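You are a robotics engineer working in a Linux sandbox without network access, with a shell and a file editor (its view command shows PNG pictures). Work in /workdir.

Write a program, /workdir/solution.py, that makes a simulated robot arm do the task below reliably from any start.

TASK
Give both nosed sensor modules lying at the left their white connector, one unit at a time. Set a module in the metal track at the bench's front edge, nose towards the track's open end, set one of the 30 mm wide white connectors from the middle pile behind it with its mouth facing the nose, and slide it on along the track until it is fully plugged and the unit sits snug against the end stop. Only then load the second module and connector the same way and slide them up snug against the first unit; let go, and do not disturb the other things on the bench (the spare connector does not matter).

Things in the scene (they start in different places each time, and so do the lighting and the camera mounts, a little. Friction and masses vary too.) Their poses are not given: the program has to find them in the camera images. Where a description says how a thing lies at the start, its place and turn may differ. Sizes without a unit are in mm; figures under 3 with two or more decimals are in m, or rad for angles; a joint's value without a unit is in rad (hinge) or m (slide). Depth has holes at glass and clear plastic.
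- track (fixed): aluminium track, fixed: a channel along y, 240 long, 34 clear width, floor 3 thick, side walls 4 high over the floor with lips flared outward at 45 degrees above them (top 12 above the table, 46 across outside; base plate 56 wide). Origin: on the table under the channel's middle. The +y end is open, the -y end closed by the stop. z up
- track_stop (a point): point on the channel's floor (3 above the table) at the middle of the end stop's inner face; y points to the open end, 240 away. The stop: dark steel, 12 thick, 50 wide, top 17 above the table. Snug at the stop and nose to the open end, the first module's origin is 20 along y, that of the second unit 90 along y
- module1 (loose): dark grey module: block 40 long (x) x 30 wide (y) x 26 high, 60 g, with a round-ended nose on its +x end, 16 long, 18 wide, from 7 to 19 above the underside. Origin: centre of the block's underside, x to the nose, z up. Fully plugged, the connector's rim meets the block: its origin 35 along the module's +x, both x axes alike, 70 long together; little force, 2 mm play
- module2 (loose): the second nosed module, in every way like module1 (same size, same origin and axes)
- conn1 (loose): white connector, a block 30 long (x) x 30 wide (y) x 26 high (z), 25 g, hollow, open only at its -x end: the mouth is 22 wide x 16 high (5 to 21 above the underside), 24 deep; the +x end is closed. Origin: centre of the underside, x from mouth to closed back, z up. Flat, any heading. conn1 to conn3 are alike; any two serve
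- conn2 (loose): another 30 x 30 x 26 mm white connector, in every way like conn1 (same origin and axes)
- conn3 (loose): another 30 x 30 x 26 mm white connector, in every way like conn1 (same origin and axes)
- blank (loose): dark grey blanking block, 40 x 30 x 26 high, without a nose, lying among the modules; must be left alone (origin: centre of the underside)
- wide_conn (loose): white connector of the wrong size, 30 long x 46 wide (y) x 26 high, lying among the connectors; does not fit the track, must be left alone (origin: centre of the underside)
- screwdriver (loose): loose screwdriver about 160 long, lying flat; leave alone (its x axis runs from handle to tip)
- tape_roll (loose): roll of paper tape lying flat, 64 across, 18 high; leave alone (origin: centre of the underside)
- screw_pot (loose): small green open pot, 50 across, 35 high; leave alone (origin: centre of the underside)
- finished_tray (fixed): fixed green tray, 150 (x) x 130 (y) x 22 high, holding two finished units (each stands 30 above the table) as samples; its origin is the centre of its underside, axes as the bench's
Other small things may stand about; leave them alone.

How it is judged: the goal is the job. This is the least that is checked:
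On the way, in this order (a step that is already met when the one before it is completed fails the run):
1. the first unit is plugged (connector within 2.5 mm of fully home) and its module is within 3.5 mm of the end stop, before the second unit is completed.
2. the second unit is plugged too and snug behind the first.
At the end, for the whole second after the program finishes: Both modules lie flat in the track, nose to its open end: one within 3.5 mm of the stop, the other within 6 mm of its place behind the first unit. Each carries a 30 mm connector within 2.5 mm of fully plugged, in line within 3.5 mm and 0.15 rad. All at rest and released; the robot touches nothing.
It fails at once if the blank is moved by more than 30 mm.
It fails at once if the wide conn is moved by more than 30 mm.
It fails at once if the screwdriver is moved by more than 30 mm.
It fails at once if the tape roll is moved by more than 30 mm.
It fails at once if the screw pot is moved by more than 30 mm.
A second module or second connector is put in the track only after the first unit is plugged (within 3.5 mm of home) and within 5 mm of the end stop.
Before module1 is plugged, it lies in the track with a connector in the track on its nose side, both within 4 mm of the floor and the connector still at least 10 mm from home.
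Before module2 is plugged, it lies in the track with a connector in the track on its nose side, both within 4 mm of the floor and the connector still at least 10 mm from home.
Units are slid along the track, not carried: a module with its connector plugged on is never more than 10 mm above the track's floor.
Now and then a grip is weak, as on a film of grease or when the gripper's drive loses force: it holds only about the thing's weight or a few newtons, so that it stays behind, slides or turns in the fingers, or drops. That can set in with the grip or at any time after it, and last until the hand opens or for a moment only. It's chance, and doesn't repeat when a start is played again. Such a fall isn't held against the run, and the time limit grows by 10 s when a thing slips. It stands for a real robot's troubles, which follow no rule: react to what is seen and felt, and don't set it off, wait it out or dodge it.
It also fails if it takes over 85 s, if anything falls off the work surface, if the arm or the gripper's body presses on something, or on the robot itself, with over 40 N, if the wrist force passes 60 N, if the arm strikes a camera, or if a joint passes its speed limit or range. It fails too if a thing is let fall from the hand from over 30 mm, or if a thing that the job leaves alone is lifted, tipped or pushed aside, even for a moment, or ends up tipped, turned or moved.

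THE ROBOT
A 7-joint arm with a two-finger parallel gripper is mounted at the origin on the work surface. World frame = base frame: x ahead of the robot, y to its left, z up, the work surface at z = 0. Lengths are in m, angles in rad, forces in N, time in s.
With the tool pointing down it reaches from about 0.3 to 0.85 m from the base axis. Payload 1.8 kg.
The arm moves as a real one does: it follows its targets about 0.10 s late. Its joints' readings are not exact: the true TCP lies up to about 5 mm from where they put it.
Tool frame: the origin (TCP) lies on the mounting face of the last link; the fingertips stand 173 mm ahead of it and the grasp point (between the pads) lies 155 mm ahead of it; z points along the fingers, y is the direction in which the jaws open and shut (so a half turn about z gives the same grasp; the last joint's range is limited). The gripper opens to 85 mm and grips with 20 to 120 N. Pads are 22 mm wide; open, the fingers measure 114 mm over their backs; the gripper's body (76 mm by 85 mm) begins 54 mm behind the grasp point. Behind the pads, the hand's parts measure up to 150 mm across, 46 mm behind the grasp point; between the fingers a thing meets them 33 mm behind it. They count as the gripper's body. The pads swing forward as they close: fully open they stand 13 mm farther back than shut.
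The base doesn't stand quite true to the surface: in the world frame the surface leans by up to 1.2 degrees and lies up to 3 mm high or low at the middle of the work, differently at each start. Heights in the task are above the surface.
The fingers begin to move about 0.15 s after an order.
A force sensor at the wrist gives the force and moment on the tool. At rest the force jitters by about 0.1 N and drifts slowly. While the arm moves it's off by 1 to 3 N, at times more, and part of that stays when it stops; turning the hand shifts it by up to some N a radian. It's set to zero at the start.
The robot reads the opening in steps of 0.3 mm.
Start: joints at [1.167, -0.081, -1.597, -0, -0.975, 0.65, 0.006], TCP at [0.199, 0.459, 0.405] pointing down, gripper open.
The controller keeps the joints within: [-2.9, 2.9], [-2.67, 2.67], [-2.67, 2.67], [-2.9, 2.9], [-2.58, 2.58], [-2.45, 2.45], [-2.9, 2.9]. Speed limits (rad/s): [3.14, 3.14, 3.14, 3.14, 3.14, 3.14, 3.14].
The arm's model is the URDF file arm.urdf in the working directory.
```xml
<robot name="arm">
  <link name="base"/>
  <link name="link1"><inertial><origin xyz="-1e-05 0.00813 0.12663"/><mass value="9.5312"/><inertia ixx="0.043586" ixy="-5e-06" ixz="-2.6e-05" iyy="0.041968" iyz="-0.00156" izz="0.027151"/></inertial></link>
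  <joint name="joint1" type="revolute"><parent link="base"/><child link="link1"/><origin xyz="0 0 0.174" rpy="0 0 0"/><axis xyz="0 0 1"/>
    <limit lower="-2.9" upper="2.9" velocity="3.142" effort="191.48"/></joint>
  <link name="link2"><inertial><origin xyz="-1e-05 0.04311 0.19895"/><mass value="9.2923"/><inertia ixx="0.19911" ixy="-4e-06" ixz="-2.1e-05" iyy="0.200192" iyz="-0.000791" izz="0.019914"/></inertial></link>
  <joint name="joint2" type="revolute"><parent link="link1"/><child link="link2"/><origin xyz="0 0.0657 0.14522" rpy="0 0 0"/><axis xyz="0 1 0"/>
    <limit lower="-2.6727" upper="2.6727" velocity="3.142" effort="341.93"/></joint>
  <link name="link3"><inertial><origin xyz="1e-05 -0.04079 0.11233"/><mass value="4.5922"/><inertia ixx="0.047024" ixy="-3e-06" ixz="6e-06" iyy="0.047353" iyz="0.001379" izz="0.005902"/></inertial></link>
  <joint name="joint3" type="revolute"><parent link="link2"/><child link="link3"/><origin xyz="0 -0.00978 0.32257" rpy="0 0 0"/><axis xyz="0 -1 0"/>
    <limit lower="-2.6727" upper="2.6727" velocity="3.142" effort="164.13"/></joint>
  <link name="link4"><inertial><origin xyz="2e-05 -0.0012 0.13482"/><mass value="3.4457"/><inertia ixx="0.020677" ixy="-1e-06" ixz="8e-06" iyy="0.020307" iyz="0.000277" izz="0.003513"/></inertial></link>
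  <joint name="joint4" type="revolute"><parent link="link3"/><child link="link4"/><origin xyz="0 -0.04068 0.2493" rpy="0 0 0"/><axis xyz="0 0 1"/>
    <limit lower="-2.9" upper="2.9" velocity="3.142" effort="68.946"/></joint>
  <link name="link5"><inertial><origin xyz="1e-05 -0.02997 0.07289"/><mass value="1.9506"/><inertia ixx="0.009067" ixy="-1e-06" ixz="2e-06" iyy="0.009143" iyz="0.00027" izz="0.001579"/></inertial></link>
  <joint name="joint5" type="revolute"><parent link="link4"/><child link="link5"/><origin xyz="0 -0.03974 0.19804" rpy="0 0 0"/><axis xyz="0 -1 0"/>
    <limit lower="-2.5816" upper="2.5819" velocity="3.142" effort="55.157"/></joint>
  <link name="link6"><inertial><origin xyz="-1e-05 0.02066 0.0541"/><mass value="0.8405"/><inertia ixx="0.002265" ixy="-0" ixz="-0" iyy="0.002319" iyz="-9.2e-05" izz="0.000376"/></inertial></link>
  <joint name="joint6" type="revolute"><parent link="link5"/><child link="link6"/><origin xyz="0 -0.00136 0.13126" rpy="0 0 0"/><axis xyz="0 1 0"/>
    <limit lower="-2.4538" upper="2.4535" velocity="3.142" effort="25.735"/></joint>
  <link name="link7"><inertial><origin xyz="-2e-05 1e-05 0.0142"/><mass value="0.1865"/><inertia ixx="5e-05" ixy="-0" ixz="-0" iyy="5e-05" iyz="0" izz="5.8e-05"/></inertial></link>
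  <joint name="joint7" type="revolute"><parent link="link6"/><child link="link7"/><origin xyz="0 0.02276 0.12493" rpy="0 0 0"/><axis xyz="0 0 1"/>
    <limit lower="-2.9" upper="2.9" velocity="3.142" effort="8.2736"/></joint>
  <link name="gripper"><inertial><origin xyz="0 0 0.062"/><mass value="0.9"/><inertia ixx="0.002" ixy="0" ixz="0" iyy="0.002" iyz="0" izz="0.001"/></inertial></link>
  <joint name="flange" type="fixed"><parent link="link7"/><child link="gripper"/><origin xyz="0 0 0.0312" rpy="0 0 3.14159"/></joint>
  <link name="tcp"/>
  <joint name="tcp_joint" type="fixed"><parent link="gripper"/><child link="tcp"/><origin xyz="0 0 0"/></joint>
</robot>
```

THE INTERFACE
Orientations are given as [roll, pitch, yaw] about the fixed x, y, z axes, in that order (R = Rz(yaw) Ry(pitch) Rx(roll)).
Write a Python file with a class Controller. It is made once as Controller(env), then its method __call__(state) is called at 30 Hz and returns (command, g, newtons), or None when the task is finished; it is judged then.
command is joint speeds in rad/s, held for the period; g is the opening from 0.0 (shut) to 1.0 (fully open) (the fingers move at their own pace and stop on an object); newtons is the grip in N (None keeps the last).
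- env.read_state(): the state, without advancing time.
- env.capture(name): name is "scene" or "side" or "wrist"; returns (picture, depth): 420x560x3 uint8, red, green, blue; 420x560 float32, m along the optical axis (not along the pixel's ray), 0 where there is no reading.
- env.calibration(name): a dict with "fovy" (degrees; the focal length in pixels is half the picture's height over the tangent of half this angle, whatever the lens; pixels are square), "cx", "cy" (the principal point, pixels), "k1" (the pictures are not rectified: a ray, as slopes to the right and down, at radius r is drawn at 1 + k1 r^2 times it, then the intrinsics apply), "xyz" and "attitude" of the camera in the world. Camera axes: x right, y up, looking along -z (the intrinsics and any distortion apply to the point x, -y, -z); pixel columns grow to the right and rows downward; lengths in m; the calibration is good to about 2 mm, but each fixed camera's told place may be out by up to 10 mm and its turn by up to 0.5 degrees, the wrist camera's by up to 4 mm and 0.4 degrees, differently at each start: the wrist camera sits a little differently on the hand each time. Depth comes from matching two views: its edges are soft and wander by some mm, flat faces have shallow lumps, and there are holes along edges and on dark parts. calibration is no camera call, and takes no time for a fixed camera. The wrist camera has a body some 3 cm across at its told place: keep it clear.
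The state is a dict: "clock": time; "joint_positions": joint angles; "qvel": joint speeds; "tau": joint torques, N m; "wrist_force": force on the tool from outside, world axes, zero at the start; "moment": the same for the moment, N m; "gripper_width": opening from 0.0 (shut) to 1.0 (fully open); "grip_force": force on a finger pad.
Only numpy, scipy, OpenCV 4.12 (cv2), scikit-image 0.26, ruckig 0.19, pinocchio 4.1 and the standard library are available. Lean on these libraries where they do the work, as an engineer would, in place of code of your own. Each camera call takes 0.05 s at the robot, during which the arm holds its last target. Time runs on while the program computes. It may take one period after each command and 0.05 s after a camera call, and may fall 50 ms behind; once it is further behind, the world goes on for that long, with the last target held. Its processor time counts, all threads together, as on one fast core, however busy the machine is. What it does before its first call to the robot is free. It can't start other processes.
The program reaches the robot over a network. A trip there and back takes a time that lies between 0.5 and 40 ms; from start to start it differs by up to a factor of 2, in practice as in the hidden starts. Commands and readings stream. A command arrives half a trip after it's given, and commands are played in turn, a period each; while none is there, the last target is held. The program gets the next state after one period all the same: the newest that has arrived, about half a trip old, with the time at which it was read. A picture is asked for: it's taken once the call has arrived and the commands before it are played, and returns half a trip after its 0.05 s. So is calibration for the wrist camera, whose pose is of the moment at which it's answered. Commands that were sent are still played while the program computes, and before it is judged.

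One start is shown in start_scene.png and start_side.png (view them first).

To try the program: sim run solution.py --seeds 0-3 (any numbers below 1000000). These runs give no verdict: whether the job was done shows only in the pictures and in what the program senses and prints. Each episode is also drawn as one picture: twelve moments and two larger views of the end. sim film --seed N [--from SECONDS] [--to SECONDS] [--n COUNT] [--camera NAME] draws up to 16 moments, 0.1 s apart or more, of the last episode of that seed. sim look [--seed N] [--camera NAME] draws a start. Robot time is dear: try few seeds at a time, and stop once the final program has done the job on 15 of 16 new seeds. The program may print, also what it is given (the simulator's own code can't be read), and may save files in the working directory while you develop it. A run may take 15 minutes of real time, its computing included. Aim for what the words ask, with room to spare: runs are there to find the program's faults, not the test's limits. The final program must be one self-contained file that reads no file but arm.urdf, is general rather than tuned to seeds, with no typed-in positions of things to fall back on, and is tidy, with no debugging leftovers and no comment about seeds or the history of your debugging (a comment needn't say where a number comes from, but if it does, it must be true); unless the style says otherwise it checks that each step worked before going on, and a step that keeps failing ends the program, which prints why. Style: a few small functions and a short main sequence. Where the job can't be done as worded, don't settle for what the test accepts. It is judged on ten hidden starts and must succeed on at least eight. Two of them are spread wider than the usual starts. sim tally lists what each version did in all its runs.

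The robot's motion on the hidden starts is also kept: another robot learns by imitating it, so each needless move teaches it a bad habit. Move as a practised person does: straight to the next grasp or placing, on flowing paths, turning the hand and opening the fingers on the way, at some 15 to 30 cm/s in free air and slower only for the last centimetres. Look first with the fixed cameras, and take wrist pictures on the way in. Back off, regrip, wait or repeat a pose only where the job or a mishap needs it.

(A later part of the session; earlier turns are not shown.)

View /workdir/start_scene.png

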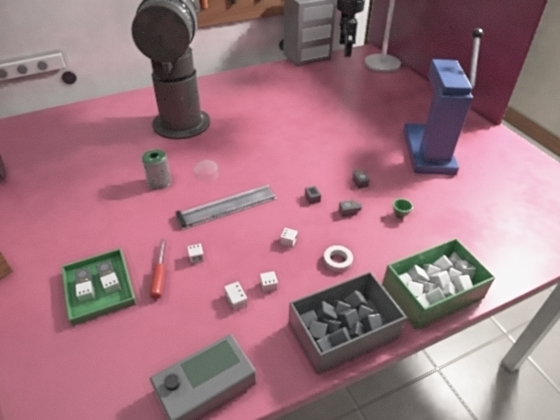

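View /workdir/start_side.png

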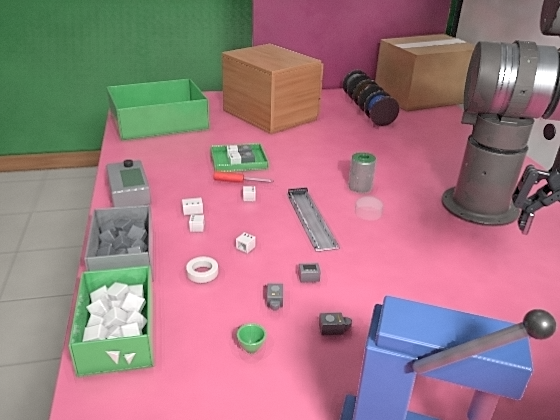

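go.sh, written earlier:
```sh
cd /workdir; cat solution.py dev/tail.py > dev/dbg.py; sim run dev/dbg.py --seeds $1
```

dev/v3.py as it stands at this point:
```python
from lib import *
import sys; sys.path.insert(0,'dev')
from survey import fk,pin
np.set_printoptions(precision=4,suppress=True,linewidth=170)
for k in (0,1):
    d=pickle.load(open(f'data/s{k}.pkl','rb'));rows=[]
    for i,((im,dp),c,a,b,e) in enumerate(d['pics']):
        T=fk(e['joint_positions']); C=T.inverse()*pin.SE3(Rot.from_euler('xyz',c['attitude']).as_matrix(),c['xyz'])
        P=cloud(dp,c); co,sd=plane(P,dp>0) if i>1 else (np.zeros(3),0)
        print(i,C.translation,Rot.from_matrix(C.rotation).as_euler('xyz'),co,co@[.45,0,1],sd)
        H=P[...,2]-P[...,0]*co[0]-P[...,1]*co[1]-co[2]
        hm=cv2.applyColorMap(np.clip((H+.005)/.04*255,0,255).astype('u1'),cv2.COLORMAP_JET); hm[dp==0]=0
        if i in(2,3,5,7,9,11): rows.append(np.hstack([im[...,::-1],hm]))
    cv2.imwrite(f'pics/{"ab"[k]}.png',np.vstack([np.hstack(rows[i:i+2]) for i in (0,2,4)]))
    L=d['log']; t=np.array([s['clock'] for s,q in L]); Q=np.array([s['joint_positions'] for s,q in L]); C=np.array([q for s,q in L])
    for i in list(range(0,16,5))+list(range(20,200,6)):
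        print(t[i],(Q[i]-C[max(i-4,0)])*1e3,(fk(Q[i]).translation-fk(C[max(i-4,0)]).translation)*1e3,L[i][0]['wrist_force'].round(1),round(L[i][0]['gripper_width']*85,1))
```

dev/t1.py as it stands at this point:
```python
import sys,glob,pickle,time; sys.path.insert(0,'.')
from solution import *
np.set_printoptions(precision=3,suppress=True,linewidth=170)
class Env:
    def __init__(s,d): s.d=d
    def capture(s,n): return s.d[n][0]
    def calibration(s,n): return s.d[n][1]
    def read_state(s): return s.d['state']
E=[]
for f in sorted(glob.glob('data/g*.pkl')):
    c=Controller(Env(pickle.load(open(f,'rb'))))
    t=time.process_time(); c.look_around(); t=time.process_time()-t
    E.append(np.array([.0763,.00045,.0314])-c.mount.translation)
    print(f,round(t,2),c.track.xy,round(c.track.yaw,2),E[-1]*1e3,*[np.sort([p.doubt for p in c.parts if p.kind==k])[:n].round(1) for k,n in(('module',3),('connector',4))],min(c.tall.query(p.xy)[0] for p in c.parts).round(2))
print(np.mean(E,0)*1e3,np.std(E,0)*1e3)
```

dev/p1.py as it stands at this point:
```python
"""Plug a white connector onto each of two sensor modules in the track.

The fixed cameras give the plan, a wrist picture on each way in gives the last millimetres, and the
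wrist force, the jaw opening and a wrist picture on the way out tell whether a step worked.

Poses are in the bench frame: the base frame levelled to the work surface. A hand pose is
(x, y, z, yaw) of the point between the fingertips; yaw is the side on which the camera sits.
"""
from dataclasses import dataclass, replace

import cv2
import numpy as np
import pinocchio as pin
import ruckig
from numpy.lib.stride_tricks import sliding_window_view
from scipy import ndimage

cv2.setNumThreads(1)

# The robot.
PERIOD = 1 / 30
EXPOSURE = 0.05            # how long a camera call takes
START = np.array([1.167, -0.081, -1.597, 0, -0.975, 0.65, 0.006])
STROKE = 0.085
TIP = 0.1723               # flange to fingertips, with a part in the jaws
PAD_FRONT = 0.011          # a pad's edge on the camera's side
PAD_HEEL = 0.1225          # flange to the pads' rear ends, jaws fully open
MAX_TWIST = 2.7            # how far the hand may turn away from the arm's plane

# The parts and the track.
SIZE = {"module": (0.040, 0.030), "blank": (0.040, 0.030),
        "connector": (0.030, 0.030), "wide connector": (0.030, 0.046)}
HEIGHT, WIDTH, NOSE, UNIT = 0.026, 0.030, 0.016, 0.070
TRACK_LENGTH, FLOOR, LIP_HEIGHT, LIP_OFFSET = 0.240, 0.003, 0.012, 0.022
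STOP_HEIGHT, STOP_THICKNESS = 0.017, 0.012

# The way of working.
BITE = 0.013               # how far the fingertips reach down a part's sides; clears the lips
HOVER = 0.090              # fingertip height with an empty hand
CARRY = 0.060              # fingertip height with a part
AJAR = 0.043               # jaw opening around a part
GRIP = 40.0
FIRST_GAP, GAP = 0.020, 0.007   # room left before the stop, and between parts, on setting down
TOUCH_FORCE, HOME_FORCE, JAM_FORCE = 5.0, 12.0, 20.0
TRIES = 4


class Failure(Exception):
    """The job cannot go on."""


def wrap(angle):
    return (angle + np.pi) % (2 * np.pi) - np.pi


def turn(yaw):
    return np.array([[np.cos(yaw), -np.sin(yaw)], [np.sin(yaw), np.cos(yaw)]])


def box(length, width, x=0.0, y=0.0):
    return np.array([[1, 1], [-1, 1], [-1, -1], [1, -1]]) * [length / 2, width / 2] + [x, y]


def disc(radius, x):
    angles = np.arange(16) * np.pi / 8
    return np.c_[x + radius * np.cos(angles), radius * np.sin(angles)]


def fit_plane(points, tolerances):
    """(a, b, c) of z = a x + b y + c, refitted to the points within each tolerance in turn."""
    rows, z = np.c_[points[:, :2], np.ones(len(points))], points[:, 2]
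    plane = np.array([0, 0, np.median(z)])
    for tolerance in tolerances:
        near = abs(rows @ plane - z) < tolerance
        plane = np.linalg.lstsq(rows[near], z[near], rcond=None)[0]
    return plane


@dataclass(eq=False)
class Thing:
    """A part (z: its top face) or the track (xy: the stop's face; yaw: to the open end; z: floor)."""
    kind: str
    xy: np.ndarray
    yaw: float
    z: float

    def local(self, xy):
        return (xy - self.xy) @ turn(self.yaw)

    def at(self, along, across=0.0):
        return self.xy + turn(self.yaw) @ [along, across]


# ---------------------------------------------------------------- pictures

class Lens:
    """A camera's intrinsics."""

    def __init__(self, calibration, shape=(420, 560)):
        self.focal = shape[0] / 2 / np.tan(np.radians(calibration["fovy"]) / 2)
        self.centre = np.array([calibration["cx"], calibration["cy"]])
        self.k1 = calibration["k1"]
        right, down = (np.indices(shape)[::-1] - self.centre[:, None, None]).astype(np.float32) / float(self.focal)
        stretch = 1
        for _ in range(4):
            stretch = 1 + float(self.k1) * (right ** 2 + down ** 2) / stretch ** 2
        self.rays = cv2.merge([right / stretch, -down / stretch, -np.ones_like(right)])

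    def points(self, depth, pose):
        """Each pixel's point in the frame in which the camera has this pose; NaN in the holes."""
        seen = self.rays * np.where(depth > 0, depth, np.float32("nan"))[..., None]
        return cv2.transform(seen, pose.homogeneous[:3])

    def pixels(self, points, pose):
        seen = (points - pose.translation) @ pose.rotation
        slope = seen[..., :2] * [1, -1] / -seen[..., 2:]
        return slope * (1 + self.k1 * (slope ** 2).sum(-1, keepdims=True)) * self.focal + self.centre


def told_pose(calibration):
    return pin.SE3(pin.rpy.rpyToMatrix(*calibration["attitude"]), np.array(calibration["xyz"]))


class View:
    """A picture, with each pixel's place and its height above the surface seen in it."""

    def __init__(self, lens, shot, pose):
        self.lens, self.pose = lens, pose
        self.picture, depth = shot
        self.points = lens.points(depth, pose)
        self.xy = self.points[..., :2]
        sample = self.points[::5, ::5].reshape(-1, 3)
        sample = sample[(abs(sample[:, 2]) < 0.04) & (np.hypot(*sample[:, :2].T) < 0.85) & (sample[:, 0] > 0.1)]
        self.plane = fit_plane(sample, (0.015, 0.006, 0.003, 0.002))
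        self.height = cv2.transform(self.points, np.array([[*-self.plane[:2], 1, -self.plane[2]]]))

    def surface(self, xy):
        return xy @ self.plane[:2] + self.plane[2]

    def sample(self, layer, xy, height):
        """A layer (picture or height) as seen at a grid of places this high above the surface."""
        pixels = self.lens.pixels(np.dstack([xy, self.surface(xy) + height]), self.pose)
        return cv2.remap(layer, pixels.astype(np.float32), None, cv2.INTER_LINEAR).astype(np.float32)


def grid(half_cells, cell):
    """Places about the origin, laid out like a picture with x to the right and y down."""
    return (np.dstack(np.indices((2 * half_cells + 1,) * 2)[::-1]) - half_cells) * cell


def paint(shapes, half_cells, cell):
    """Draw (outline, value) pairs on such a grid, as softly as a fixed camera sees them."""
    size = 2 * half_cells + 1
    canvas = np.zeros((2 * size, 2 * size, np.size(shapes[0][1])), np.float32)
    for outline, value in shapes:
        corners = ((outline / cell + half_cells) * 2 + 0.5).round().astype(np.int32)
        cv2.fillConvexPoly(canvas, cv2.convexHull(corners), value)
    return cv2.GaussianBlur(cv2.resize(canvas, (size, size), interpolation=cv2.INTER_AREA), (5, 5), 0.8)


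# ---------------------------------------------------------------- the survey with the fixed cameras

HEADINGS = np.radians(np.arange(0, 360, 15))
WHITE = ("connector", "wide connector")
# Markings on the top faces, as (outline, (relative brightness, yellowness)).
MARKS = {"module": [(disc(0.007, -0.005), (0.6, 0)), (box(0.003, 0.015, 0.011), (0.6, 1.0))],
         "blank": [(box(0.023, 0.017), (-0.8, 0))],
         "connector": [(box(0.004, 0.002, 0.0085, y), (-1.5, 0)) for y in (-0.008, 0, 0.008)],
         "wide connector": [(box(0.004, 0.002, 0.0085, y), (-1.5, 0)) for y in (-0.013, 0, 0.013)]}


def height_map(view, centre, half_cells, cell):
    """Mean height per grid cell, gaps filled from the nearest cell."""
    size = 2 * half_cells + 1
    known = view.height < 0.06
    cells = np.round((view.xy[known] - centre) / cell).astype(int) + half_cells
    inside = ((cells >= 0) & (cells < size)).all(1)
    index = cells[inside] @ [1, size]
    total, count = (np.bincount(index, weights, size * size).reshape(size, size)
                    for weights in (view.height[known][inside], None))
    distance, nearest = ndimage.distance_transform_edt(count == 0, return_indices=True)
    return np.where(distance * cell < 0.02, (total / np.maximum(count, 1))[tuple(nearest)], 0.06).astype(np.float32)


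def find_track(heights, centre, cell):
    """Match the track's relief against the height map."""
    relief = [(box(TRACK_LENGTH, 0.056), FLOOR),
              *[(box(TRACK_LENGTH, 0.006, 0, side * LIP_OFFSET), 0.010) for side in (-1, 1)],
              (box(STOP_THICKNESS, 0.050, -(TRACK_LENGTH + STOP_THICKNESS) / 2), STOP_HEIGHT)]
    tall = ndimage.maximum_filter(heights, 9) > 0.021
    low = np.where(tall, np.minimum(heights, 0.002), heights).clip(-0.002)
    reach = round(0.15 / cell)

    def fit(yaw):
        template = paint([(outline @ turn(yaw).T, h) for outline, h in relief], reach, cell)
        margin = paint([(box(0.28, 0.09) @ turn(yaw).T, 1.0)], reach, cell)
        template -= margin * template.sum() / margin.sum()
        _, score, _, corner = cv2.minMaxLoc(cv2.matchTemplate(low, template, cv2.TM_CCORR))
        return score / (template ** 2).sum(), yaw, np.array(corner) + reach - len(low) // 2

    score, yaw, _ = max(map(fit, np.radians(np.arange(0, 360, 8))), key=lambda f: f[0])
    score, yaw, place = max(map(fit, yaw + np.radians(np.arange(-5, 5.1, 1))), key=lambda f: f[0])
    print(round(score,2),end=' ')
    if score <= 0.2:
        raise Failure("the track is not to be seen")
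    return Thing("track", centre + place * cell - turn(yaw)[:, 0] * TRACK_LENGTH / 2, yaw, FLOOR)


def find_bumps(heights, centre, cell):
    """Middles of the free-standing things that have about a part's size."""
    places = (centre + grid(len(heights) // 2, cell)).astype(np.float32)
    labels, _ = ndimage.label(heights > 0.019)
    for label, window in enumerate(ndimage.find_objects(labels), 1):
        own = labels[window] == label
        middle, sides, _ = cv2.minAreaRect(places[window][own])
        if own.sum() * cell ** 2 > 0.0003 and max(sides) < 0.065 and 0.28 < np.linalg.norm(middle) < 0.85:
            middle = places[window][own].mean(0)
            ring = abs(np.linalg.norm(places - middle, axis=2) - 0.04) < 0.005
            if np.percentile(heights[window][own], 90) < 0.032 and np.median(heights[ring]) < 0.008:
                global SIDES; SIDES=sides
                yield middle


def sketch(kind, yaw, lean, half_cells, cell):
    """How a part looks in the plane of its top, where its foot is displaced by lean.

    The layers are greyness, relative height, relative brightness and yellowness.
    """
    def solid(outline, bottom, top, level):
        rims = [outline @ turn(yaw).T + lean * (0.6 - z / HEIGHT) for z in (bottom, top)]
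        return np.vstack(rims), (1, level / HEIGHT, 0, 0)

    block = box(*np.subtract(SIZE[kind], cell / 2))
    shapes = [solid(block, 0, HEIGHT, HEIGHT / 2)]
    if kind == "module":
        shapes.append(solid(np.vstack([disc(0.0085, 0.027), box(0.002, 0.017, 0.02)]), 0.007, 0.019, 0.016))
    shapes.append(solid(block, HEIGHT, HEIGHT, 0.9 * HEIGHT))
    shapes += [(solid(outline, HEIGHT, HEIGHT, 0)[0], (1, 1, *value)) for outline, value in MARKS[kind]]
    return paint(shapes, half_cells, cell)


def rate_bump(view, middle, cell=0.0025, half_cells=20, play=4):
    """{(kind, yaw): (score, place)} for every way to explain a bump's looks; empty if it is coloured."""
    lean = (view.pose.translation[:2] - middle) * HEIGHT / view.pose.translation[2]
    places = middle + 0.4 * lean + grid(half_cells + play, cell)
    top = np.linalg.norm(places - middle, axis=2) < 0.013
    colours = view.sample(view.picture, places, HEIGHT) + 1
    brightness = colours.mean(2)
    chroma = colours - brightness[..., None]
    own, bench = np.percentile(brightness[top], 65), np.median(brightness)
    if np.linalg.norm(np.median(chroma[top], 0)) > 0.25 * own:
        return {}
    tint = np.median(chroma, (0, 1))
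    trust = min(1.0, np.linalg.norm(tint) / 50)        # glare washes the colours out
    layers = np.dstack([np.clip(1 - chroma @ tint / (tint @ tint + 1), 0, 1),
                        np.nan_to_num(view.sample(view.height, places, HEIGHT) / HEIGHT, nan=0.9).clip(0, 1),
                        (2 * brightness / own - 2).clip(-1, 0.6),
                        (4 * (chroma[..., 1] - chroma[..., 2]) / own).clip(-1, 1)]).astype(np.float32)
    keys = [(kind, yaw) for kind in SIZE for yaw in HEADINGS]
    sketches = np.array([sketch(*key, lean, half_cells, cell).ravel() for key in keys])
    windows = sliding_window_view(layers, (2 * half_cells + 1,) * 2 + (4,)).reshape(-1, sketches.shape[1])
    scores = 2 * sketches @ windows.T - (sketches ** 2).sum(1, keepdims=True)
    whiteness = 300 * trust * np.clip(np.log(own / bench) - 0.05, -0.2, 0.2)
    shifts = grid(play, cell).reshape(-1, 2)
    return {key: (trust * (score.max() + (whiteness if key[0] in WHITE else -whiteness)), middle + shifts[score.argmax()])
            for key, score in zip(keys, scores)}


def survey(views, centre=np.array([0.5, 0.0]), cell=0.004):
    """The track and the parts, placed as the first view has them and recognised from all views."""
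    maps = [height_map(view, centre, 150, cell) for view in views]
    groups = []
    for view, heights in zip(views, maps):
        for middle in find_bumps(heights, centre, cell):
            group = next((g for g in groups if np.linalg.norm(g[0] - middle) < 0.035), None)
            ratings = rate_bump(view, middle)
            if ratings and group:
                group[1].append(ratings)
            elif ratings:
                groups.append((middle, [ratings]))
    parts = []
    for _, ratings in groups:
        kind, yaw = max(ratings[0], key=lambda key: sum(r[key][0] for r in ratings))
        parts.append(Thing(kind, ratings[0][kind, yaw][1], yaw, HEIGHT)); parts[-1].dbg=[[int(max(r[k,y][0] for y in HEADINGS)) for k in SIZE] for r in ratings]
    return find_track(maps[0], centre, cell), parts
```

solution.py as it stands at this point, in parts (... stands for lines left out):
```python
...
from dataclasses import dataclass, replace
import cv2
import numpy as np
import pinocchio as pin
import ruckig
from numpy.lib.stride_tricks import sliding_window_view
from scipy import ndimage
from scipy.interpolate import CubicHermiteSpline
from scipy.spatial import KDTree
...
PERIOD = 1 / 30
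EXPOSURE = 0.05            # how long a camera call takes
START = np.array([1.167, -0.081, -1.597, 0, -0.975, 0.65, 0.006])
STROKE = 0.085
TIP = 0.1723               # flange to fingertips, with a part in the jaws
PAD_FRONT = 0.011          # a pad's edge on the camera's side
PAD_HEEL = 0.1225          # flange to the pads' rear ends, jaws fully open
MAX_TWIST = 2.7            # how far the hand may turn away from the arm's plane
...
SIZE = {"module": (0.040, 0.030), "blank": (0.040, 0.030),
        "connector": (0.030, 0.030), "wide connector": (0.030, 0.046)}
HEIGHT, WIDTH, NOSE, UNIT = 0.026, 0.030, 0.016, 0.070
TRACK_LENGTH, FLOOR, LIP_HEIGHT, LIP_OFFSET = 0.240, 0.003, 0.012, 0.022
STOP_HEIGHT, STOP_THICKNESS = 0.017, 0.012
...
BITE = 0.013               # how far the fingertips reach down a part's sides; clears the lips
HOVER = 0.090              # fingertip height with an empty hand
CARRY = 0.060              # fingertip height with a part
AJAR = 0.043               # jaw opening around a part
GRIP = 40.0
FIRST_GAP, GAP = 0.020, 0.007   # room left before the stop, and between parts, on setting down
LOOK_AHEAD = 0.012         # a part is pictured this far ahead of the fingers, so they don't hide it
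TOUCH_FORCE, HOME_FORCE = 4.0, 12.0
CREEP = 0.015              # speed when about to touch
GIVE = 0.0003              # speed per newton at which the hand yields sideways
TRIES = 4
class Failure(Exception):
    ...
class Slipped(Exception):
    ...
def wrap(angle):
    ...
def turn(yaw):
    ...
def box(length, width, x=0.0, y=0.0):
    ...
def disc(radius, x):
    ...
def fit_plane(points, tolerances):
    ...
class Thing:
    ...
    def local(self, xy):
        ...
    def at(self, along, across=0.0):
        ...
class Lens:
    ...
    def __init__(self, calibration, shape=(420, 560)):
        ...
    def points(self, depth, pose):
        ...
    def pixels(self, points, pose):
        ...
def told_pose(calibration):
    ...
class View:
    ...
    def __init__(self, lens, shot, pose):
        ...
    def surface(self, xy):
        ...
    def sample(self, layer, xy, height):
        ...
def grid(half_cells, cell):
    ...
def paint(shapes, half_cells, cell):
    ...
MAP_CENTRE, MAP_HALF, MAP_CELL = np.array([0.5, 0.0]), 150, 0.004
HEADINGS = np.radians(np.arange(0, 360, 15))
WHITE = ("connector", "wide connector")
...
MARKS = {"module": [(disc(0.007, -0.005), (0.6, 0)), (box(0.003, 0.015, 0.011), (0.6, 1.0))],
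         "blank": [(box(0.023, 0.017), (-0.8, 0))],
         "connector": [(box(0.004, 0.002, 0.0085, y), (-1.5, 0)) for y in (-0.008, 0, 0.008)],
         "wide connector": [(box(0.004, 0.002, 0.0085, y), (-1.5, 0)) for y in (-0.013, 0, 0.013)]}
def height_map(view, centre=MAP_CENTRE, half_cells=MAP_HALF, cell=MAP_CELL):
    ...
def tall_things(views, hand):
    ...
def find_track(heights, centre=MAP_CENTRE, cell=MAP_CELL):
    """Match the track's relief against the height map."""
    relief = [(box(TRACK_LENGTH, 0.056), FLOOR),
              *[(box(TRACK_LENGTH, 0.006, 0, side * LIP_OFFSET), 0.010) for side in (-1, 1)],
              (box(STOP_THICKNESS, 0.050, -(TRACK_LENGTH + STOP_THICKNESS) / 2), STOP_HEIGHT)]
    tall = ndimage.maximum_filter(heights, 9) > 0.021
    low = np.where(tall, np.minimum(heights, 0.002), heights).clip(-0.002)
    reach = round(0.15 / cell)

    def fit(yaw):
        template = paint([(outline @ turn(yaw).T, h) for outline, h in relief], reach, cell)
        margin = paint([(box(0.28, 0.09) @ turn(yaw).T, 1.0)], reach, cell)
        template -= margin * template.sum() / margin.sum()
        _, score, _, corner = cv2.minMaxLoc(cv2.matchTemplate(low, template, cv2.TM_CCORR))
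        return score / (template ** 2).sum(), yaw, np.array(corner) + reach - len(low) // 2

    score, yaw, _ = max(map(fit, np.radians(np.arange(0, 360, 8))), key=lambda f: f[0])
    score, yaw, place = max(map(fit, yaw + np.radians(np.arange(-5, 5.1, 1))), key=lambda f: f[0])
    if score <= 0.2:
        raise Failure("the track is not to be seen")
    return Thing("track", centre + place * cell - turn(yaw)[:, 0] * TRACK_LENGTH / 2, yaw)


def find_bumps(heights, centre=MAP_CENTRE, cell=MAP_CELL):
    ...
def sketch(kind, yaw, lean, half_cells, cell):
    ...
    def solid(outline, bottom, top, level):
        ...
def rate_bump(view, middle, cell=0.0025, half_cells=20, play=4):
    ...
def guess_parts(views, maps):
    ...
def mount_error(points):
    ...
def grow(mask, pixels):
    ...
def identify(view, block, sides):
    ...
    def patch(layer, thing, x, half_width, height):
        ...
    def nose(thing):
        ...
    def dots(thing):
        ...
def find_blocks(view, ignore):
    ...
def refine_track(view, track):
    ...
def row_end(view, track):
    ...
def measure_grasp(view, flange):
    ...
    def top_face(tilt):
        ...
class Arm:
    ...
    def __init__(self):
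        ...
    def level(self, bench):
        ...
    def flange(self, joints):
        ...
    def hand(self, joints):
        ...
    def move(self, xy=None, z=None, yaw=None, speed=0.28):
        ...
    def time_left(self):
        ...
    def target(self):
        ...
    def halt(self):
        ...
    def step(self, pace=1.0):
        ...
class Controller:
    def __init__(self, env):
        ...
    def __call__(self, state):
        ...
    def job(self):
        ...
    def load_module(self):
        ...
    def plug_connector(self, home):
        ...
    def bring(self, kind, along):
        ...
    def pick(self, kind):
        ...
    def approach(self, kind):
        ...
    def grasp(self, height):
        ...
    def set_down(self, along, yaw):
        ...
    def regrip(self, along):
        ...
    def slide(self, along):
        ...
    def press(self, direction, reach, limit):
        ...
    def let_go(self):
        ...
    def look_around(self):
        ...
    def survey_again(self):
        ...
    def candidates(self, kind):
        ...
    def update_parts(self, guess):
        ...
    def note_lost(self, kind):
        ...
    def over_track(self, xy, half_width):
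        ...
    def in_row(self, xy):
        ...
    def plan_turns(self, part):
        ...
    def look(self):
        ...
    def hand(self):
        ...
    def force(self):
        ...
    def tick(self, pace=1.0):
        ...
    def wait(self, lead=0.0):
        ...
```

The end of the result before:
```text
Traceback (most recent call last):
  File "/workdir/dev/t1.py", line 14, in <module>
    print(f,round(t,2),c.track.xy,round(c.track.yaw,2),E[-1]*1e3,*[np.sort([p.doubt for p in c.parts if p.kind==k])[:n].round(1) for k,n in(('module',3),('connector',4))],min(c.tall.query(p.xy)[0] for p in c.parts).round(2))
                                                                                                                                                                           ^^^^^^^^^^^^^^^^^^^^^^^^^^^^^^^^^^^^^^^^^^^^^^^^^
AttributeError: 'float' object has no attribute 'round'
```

```bash
cd /workdir; sed -i 's/min(c.tall.query(p.xy)\[0\] for p in c.parts).round(2)/round(min(c.tall.query(p.xy)[0] for p in c.parts),2)/' dev/t1.py; OMP_NUM_THREADS=1 python dev/t1.py
cat > dev/t4.py <<'E'
import sys,glob,pickle,time; sys.path.insert(0,'.')
from solution import *
import solution
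np.set_printoptions(precision=1,suppress=True,linewidth=170)
_i=solution.identify
def idf(v,b,s): r=_i(v,b,s); print('   ',r.kind,s*1e3,r.xy*1e3,round(np.degrees(wrap(r.yaw))),round(r.top*1e3,1)); return r
solution.identify=idf
for k in(0,1):
    d=pickle.load(open(f'data/s{k}.pkl','rb'))
    c=d['fixed']['scene']; tr=find_track(height_map(View(Lens(c[1]),c[0],told_pose(c[1]))))
    for i in (3,5,7,9,11):
        shot,c,*_=d['pics'][i]; L=Lens(c); t=time.process_time(); v=View(L,shot,told_pose(c)); t1=time.process_time()
        list(find_blocks(v,lambda xy:np.zeros(len(xy),bool))); t2=time.process_time(); r=refine_track(v,tr); t3=time.process_time()
        print(k,i,tr.local(r.xy)*1e3,round(np.degrees(r.yaw-tr.yaw),2),np.array([t1-t,t2-t1,t3-t2])*1e3)
E
OMP_NUM_THREADS=1 python dev/t4.py
```

```text
data/g0.pkl 0.83 [ 0.391 -0.217] 1.36 [-0.832  1.307 -0.605] [0.1 0.2 2.9] [0.1 0.1 0.1 1.5] 0.09
data/g1.pkl 0.79 [ 0.411 -0.165] 1.36 [-1.535  0.331  1.007] [0.1 0.4 3. ] [0.1 0.1 0.1 1.6] 0.13
data/g2.pkl 0.72 [ 0.41  -0.244] 1.59 [ 1.744  0.205 -1.128] [0.1 0.2 6.6] [0.1 0.1 0.3 3.2] 0.26
data/g2108.pkl 0.86 [ 0.471 -0.199] 1.43 [ 2.686 -0.337 -1.804] [0.1 0.5 2.5] [0.1 0.1 0.1 7.7] 0.24
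data/g24632.pkl 0.72 [ 0.463 -0.117] 1.36 [ 2.012 -3.619 -1.694] [0.1 0.1 5.1] [0.1 0.1 0.1 2.4] 0.23
data/g26445.pkl 0.87 [0.658 0.149] 2.23 [-1.969  0.785  2.162] [0.2 0.2 5.9] [0.1 0.1 0.1 5.8] 0.23
data/g3.pkl 0.89 [0.67  0.149] 2.23 [-0.409 -2.79   0.216] [0.2 0.4 6. ] [0.1 0.1 0.1 7.1] 0.25
data/g4.pkl 0.77 [ 0.428 -0.104] 1.5 [3.943 0.958 2.641] [0.1 0.2 2.4] [0.1 0.1 0.1 3.4] 0.14
data/g5.pkl 0.75 [ 0.419 -0.178] 1.4 [ 2.255 -0.015  3.389] [0.3 0.5 3.9] [0.1 0.1 0.1 4. ] 0.14
data/g50493.pkl 1.13 [ 0.471 -0.143] 1.69 [ 0.355 -1.571 -0.077] [0.2 0.4 2.7] [0.1 0.1 0.1 3. ] 0.25
data/g51949.pkl 0.81 [ 0.62  -0.374] 3.19 [-0.333  0.875 -0.003] [0.2 4.7 6. ] [0.1 0.1 0.1 0.2] 0.12
data/g53682.pkl 0.92 [ 0.484 -0.378] -0.02 [ 1.145  1.859 -0.961] [0.1 0.2 6.5] [0.1 0.1 0.1 9. ] 0.21
data/g76354.pkl 0.8 [ 0.421 -0.135] 1.41 [-1.102 -2.509  2.462] [0.2 0.6 5.6] [0.1 0.1 0.1 1.1] 0.18
data/g77716.pkl 0.87 [ 0.628 -0.38 ] 3.18 [ 1.341  1.234 -2.438] [0.2 0.4 4. ] [0.1 0.1 0.1 2.8] 0.18
data/g8377.pkl 1.14 [0.681 0.16 ] 2.46 [ 1.22  -1.25  -0.205] [0.2 0.5 3.8] [0.1 0.1 0.1 1.2] 0.21
data/g93572.pkl 1.17 [0.67  0.189] 2.11 [ 1.308  1.385 -0.413] [0.1 0.3 7.5] [0.1 0.1 0.1 1.6] 0.2
[ 0.739 -0.197  0.159] [1.602 1.615 1.671]
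    other [29.3 39.4] [618.9 247. ] 11 26.3
    connector [31.6 30.7] [599.3 113.8] 61 26.0
    module [28.8 39.6] [522.  223.7] 106 25.9
    module [29.4 41.5] [399.3 304.1] 153 26.1
0 3 [23.3  5. ] -0.96 [ 8.5 20.5  6.6]
    connector [28.3 30.9] [ 685.6 -113.8] 3 26.1
    connector [28.6 29.6] [678.4 -29.9] 4 26.1
    other [45.8 29.4] [604.5 -67.6] 37 26.0
    connector [28.3 30.3] [599.2 112.1] 61 25.9
    module [29.  40.7] [521.3 221.1] 107 25.9
0 5 [13.   6.1] 1.67 [ 8.  19.9  5.9]
    other [46.3 32. ] [599.8 -70.5] 35 26.0
0 7 [0. 0.] 0.0 [7.7 9.  2.3]
0 9 [0. 0.] 0.0 [5.4 3.5 2. ]
    other [48.6 30.6] [606.2 -69.8] 37 26.0
0 11 [0. 0.] 0.0 [5.4 5.6 2. ]
    other [47.8 48.3] [605.  384.1] 14 33.7
    connector [30.1 32.2] [568.9 123.9] -152 26.1
    other [39.3 28.3] [507.8 276.9] 38 26.3
1 3 [0. 0.] 0.0 [5.6 9.9 2.3]
    connector [29.6 29.6] [695.9   6.5] 168 26.1
    connector [31.8 28.5] [ 665.6 -150.8] 82 26.1
    connector [29.4 29.9] [568.5 120.7] -151 26.0
1 5 [ 0. -8.] -0.28 [ 5.1 10.4  3.9]
    other [30.9 46.4] [566.  -34.3] 17 26.0
1 7 [  0.  -11.9] 1.22 [5.6 6.2 4.3]
1 9 [  1.9 -11.4] 1.16 [5.3 3.5 4.9]
    other [31.6 46.7] [565.3 -33. ] 18 26.1
1 11 [  0.  -11.5] 1.2 [5.3 6.2 4.8]
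```

```bash
cd /workdir; python - <<'E'
s=open('solution.py').read()
def rep(a,b,new):
    global s
    i=s.index(a); j=s.index(b,i) if b else len(s); s=s[:i]+new+s[j:]
rep('    tall = ndimage.maximum_filter','    score, yaw, _','''    low, reach = heights.clip(-0.003, 0.015), round(0.14 / cell)

    def fit(yaw):
        template = paint([(outline @ turn(yaw).T, h) for outline, h in relief], reach, cell)
        area = paint([(box(0.27, 0.07) @ turn(yaw).T, 1.0)], reach, cell)
        misfit = cv2.matchTemplate(low ** 2, area, cv2.TM_CCORR) - 2 * cv2.matchTemplate(low, template, cv2.TM_CCORR)
        least, _, corner, _ = cv2.minMaxLoc(misfit)
        return -least / (template ** 2).sum(), yaw, np.array(corner) + reach - len(low) // 2

''')
s=s.replace("    if score <= 0.2:","    print(round(score,2),end=' ')\n    if score <= 0.2:")
open('solution.py','w').write(s)
E
OMP_NUM_THREADS=1 python dev/t1.py;OMP_NUM_THREADS=1 python dev/t4.py | grep -v '^   '
```

```text
0.82 data/g0.pkl 0.7 [ 0.393 -0.218] 1.38 [-0.832  1.307 -0.605] [0.1 0.2 2.9] [0.1 0.1 0.1 1.5] 0.09
0.81 data/g1.pkl 0.69 [ 0.415 -0.166] 1.4 [-1.535  0.331  1.007] [0.1 0.4 3. ] [0.1 0.1 0.1 1.6] 0.13
0.8 data/g2.pkl 0.76 [ 0.41  -0.244] 1.59 [ 1.744  0.205 -1.128] [0.1 0.2 6.6] [0.1 0.1 0.3 3.2] 0.26
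0.82 data/g2108.pkl 1.08 [ 0.471 -0.199] 1.43 [ 2.686 -0.337 -1.804] [0.1 0.5 2.5] [0.1 0.1 0.1 7.7] 0.24
0.79 data/g24632.pkl 0.98 [ 0.465 -0.114] 1.38 [ 2.012 -3.619 -1.694] [0.1 0.1 5.1] [0.1 0.1 0.1 2.4] 0.23
0.82 data/g26445.pkl 1.0 [ 0.433 -0.19 ] 1.38 [-1.969  0.785  2.162] [0.2 0.2 5.9] [0.1 0.1 0.1 5.8] 0.23
0.82 data/g3.pkl 0.86 [ 0.493 -0.102] 1.75 [-0.409 -2.79   0.216] [0.2 0.4 6. ] [0.1 0.1 0.1 7.1] 0.25
0.79 data/g4.pkl 0.86 [ 0.426 -0.104] 1.48 [3.943 0.958 2.641] [0.1 0.2 2.4] [0.1 0.1 0.1 3.4] 0.14
0.81 data/g5.pkl 0.79 [ 0.421 -0.175] 1.41 [ 2.255 -0.015  3.389] [0.3 0.5 3.9] [0.1 0.1 0.1 4. ] 0.14
0.81 data/g50493.pkl 0.86 [ 0.471 -0.139] 1.69 [ 0.355 -1.571 -0.077] [0.2 0.4 2.7] [0.1 0.1 0.1 3. ] 0.25
0.83 data/g51949.pkl 0.8 [ 0.451 -0.167] 1.73 [-0.333  0.875 -0.003] [0.2 4.7 6. ] [0.1 0.1 0.1 0.2] 0.12
0.73 data/g53682.pkl 0.88 [ 0.441 -0.167] 1.45 [ 1.145  1.859 -0.961] [0.1 0.2 6.5] [0.1 0.1 0.1 9. ] 0.21
0.85 data/g76354.pkl 1.33 [ 0.421 -0.135] 1.41 [-1.102 -2.509  2.462] [0.2 0.6 5.6] [0.1 0.1 0.1 1.1] 0.18
0.84 data/g77716.pkl 1.08 [ 0.448 -0.18 ] 1.5 [ 1.341  1.234 -2.438] [0.2 0.4 4. ] [0.1 0.1 0.1 2.8] 0.18
0.86 data/g8377.pkl 0.97 [ 0.453 -0.099] 1.45 [ 1.22  -1.25  -0.205] [0.2 0.5 3.8] [0.1 0.1 0.1 1.2] 0.21
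0.79 data/g93572.pkl 0.87 [ 0.43  -0.184] 1.66 [ 1.308  1.385 -0.413] [0.1 0.3 7.5] [0.1 0.1 0.1 1.6] 0.2
[ 0.739 -0.197  0.159] [1.602 1.615 1.671]
0.82     other [29.3 39.4] [618.9 247. ] 11 26.3
0 3 [ 0.  -7.7] 0.71 [ 5.  12.5  4.1]
0 5 [-0.  -7.6] 0.57 [ 5.  13.6  3.9]
0 7 [ 3.4 -1.5] 0.67 [4.5 5.2 4.8]
0 9 [ 6.  -5.4] 0.74 [4.9 3.3 4.8]
0 11 [ 2.2 -8.2] 0.68 [4.8 5.4 4.5]
0.82     other [47.8 48.3] [605.  384.1] 14 33.7
1 3 [0. 0.] 0.0 [4.8 9.4 2.1]
1 5 [-0.  -9.9] -0.26 [ 5.  10.   3.5]
1 7 [  0.  -10.8] 0.32 [4.7 5.7 4.3]
1 9 [ -2.2 -10.3] 0.28 [5.  3.7 4.9]
1 11 [  0.  -10.3] 0.29 [4.9 5.3 4.7]
```

```bash
cd /workdir; sed -i "/print(round(score,2),end=' ')/d; s/if score <= 0.2:/if score < 0.4:/" solution.py; time bash dev/go.sh 0-1
```

```text
seed 0: ran (23.78 s, 0.61 s of it while the program computed)
  peaks (forces smoothed over 0.04 s; joint_speed as a share of its limit): {'wrist_N': 12.36, 'joint_speed': 0.33}
  printed:
    [2.39] look module doubt 0.19 off [6.31 1.47] -0.42 top 26.14
        grasp [ 0.3 12.9  0. ]
        track [-0.  -3.4] 0.22 
    [6.50] press True past -0.8 lat 1.13
        track [-4.5  0. ] 0.08 
    [7.30] row 62.98 hand 39.9 cam 1
    [8.62] look connector doubt 0.1 off [2.83 1.31] 4.77 top 26.11
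        grasp [-0.1 12.2  0. ]
        track [-0.  -0.6] 0.08 
    [11.82] press True past -0.7 lat 1.41
    [13.12] press False past 4.7 lat 0.85
        track [0.  0.9] -0.17 
    [13.92] row 69.69 hand 54.42 cam 1
    The connector lies -0 mm from home; taking it again.
    [15.63] press False past 4.98 lat 0.2
        track [0. 0.] -0.01 
    [16.43] row 69.63 hand 54.02 cam 1
    The connector lies -0 mm from home; taking it again.
    [18.15] press False past 5.74 lat 0.28
        track [ 0. -0.] 0.01 
    [18.95] row 69.46 hand 53.26 cam 1
    The connector lies -1 mm from home; taking it again.
    [20.67] press False past 4.82 lat 0.19
        track [-0.  -0.1] 0.04 
    [21.47] row 69.58 hand 54.18 cam 1
    The connector lies -0 mm from home; taking it again.
    Stopped: the connector does not go home.
    id 47213
seed 1: ran (22.55 s, 0.56 s of it while the program computed)
  peaks (forces smoothed over 0.04 s; joint_speed as a share of its limit): {'wrist_N': 17.76, 'joint_speed': 0.48}
  printed:
    [2.60] look module doubt 0.22 off [-2.36  3.91] 0.63 top 26.0
        grasp [ 0.6 12.7  0. ]
        track [ 0.  -5.9] 0.56 
    [6.30] press True past -0.68 lat 1.4
        track [-1.   0.1] 0.03 
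    [7.10] row 59.29 hand 39.54 cam 1
    [8.18] look connector doubt 0.1 off [3.35 0.1 ] 0.58 top 26.04
        grasp [ 0.6 12.7  0. ]
        track [ 0.  -0.3] -0.02 
    [11.09] press True past -1.96 lat 2.67
    [11.76] press True past -11.31 lat 0.91
        track [-0.  0.] 0.09 
    [12.56] row 85.02 hand 69.72 cam 1
    The connector lies 15 mm from home; taking it again.
    [14.38] press False past 4.44 lat -0.25
        track [-0.   0.1] -0.05 
    [15.18] row 69.81 hand 54.56 cam 1
    The connector lies -0 mm from home; taking it again.
    [16.89] press False past 4.23 lat 0.91
        track [ 0.  -0.1] 0.04 
    [17.69] row 70.16 hand 54.77 cam 1
    The connector lies 0 mm from home; taking it again.
    [19.38] press False past 4.15 lat 0.69
        track [-0.   0.1] 0.0 
    [20.18] row 70.2 hand 54.85 cam 1
    The connector lies 0 mm from home; taking it again.
    Stopped: the connector does not go home.
    id 8160
seed 0 drawn, picture: /workdir/pics/film_20_0.png
seed 1 drawn, picture: /workdir/pics/film_20_1.png
2 run

real	1m1.734s
user	0m0.044s
sys	0m0.005s
```

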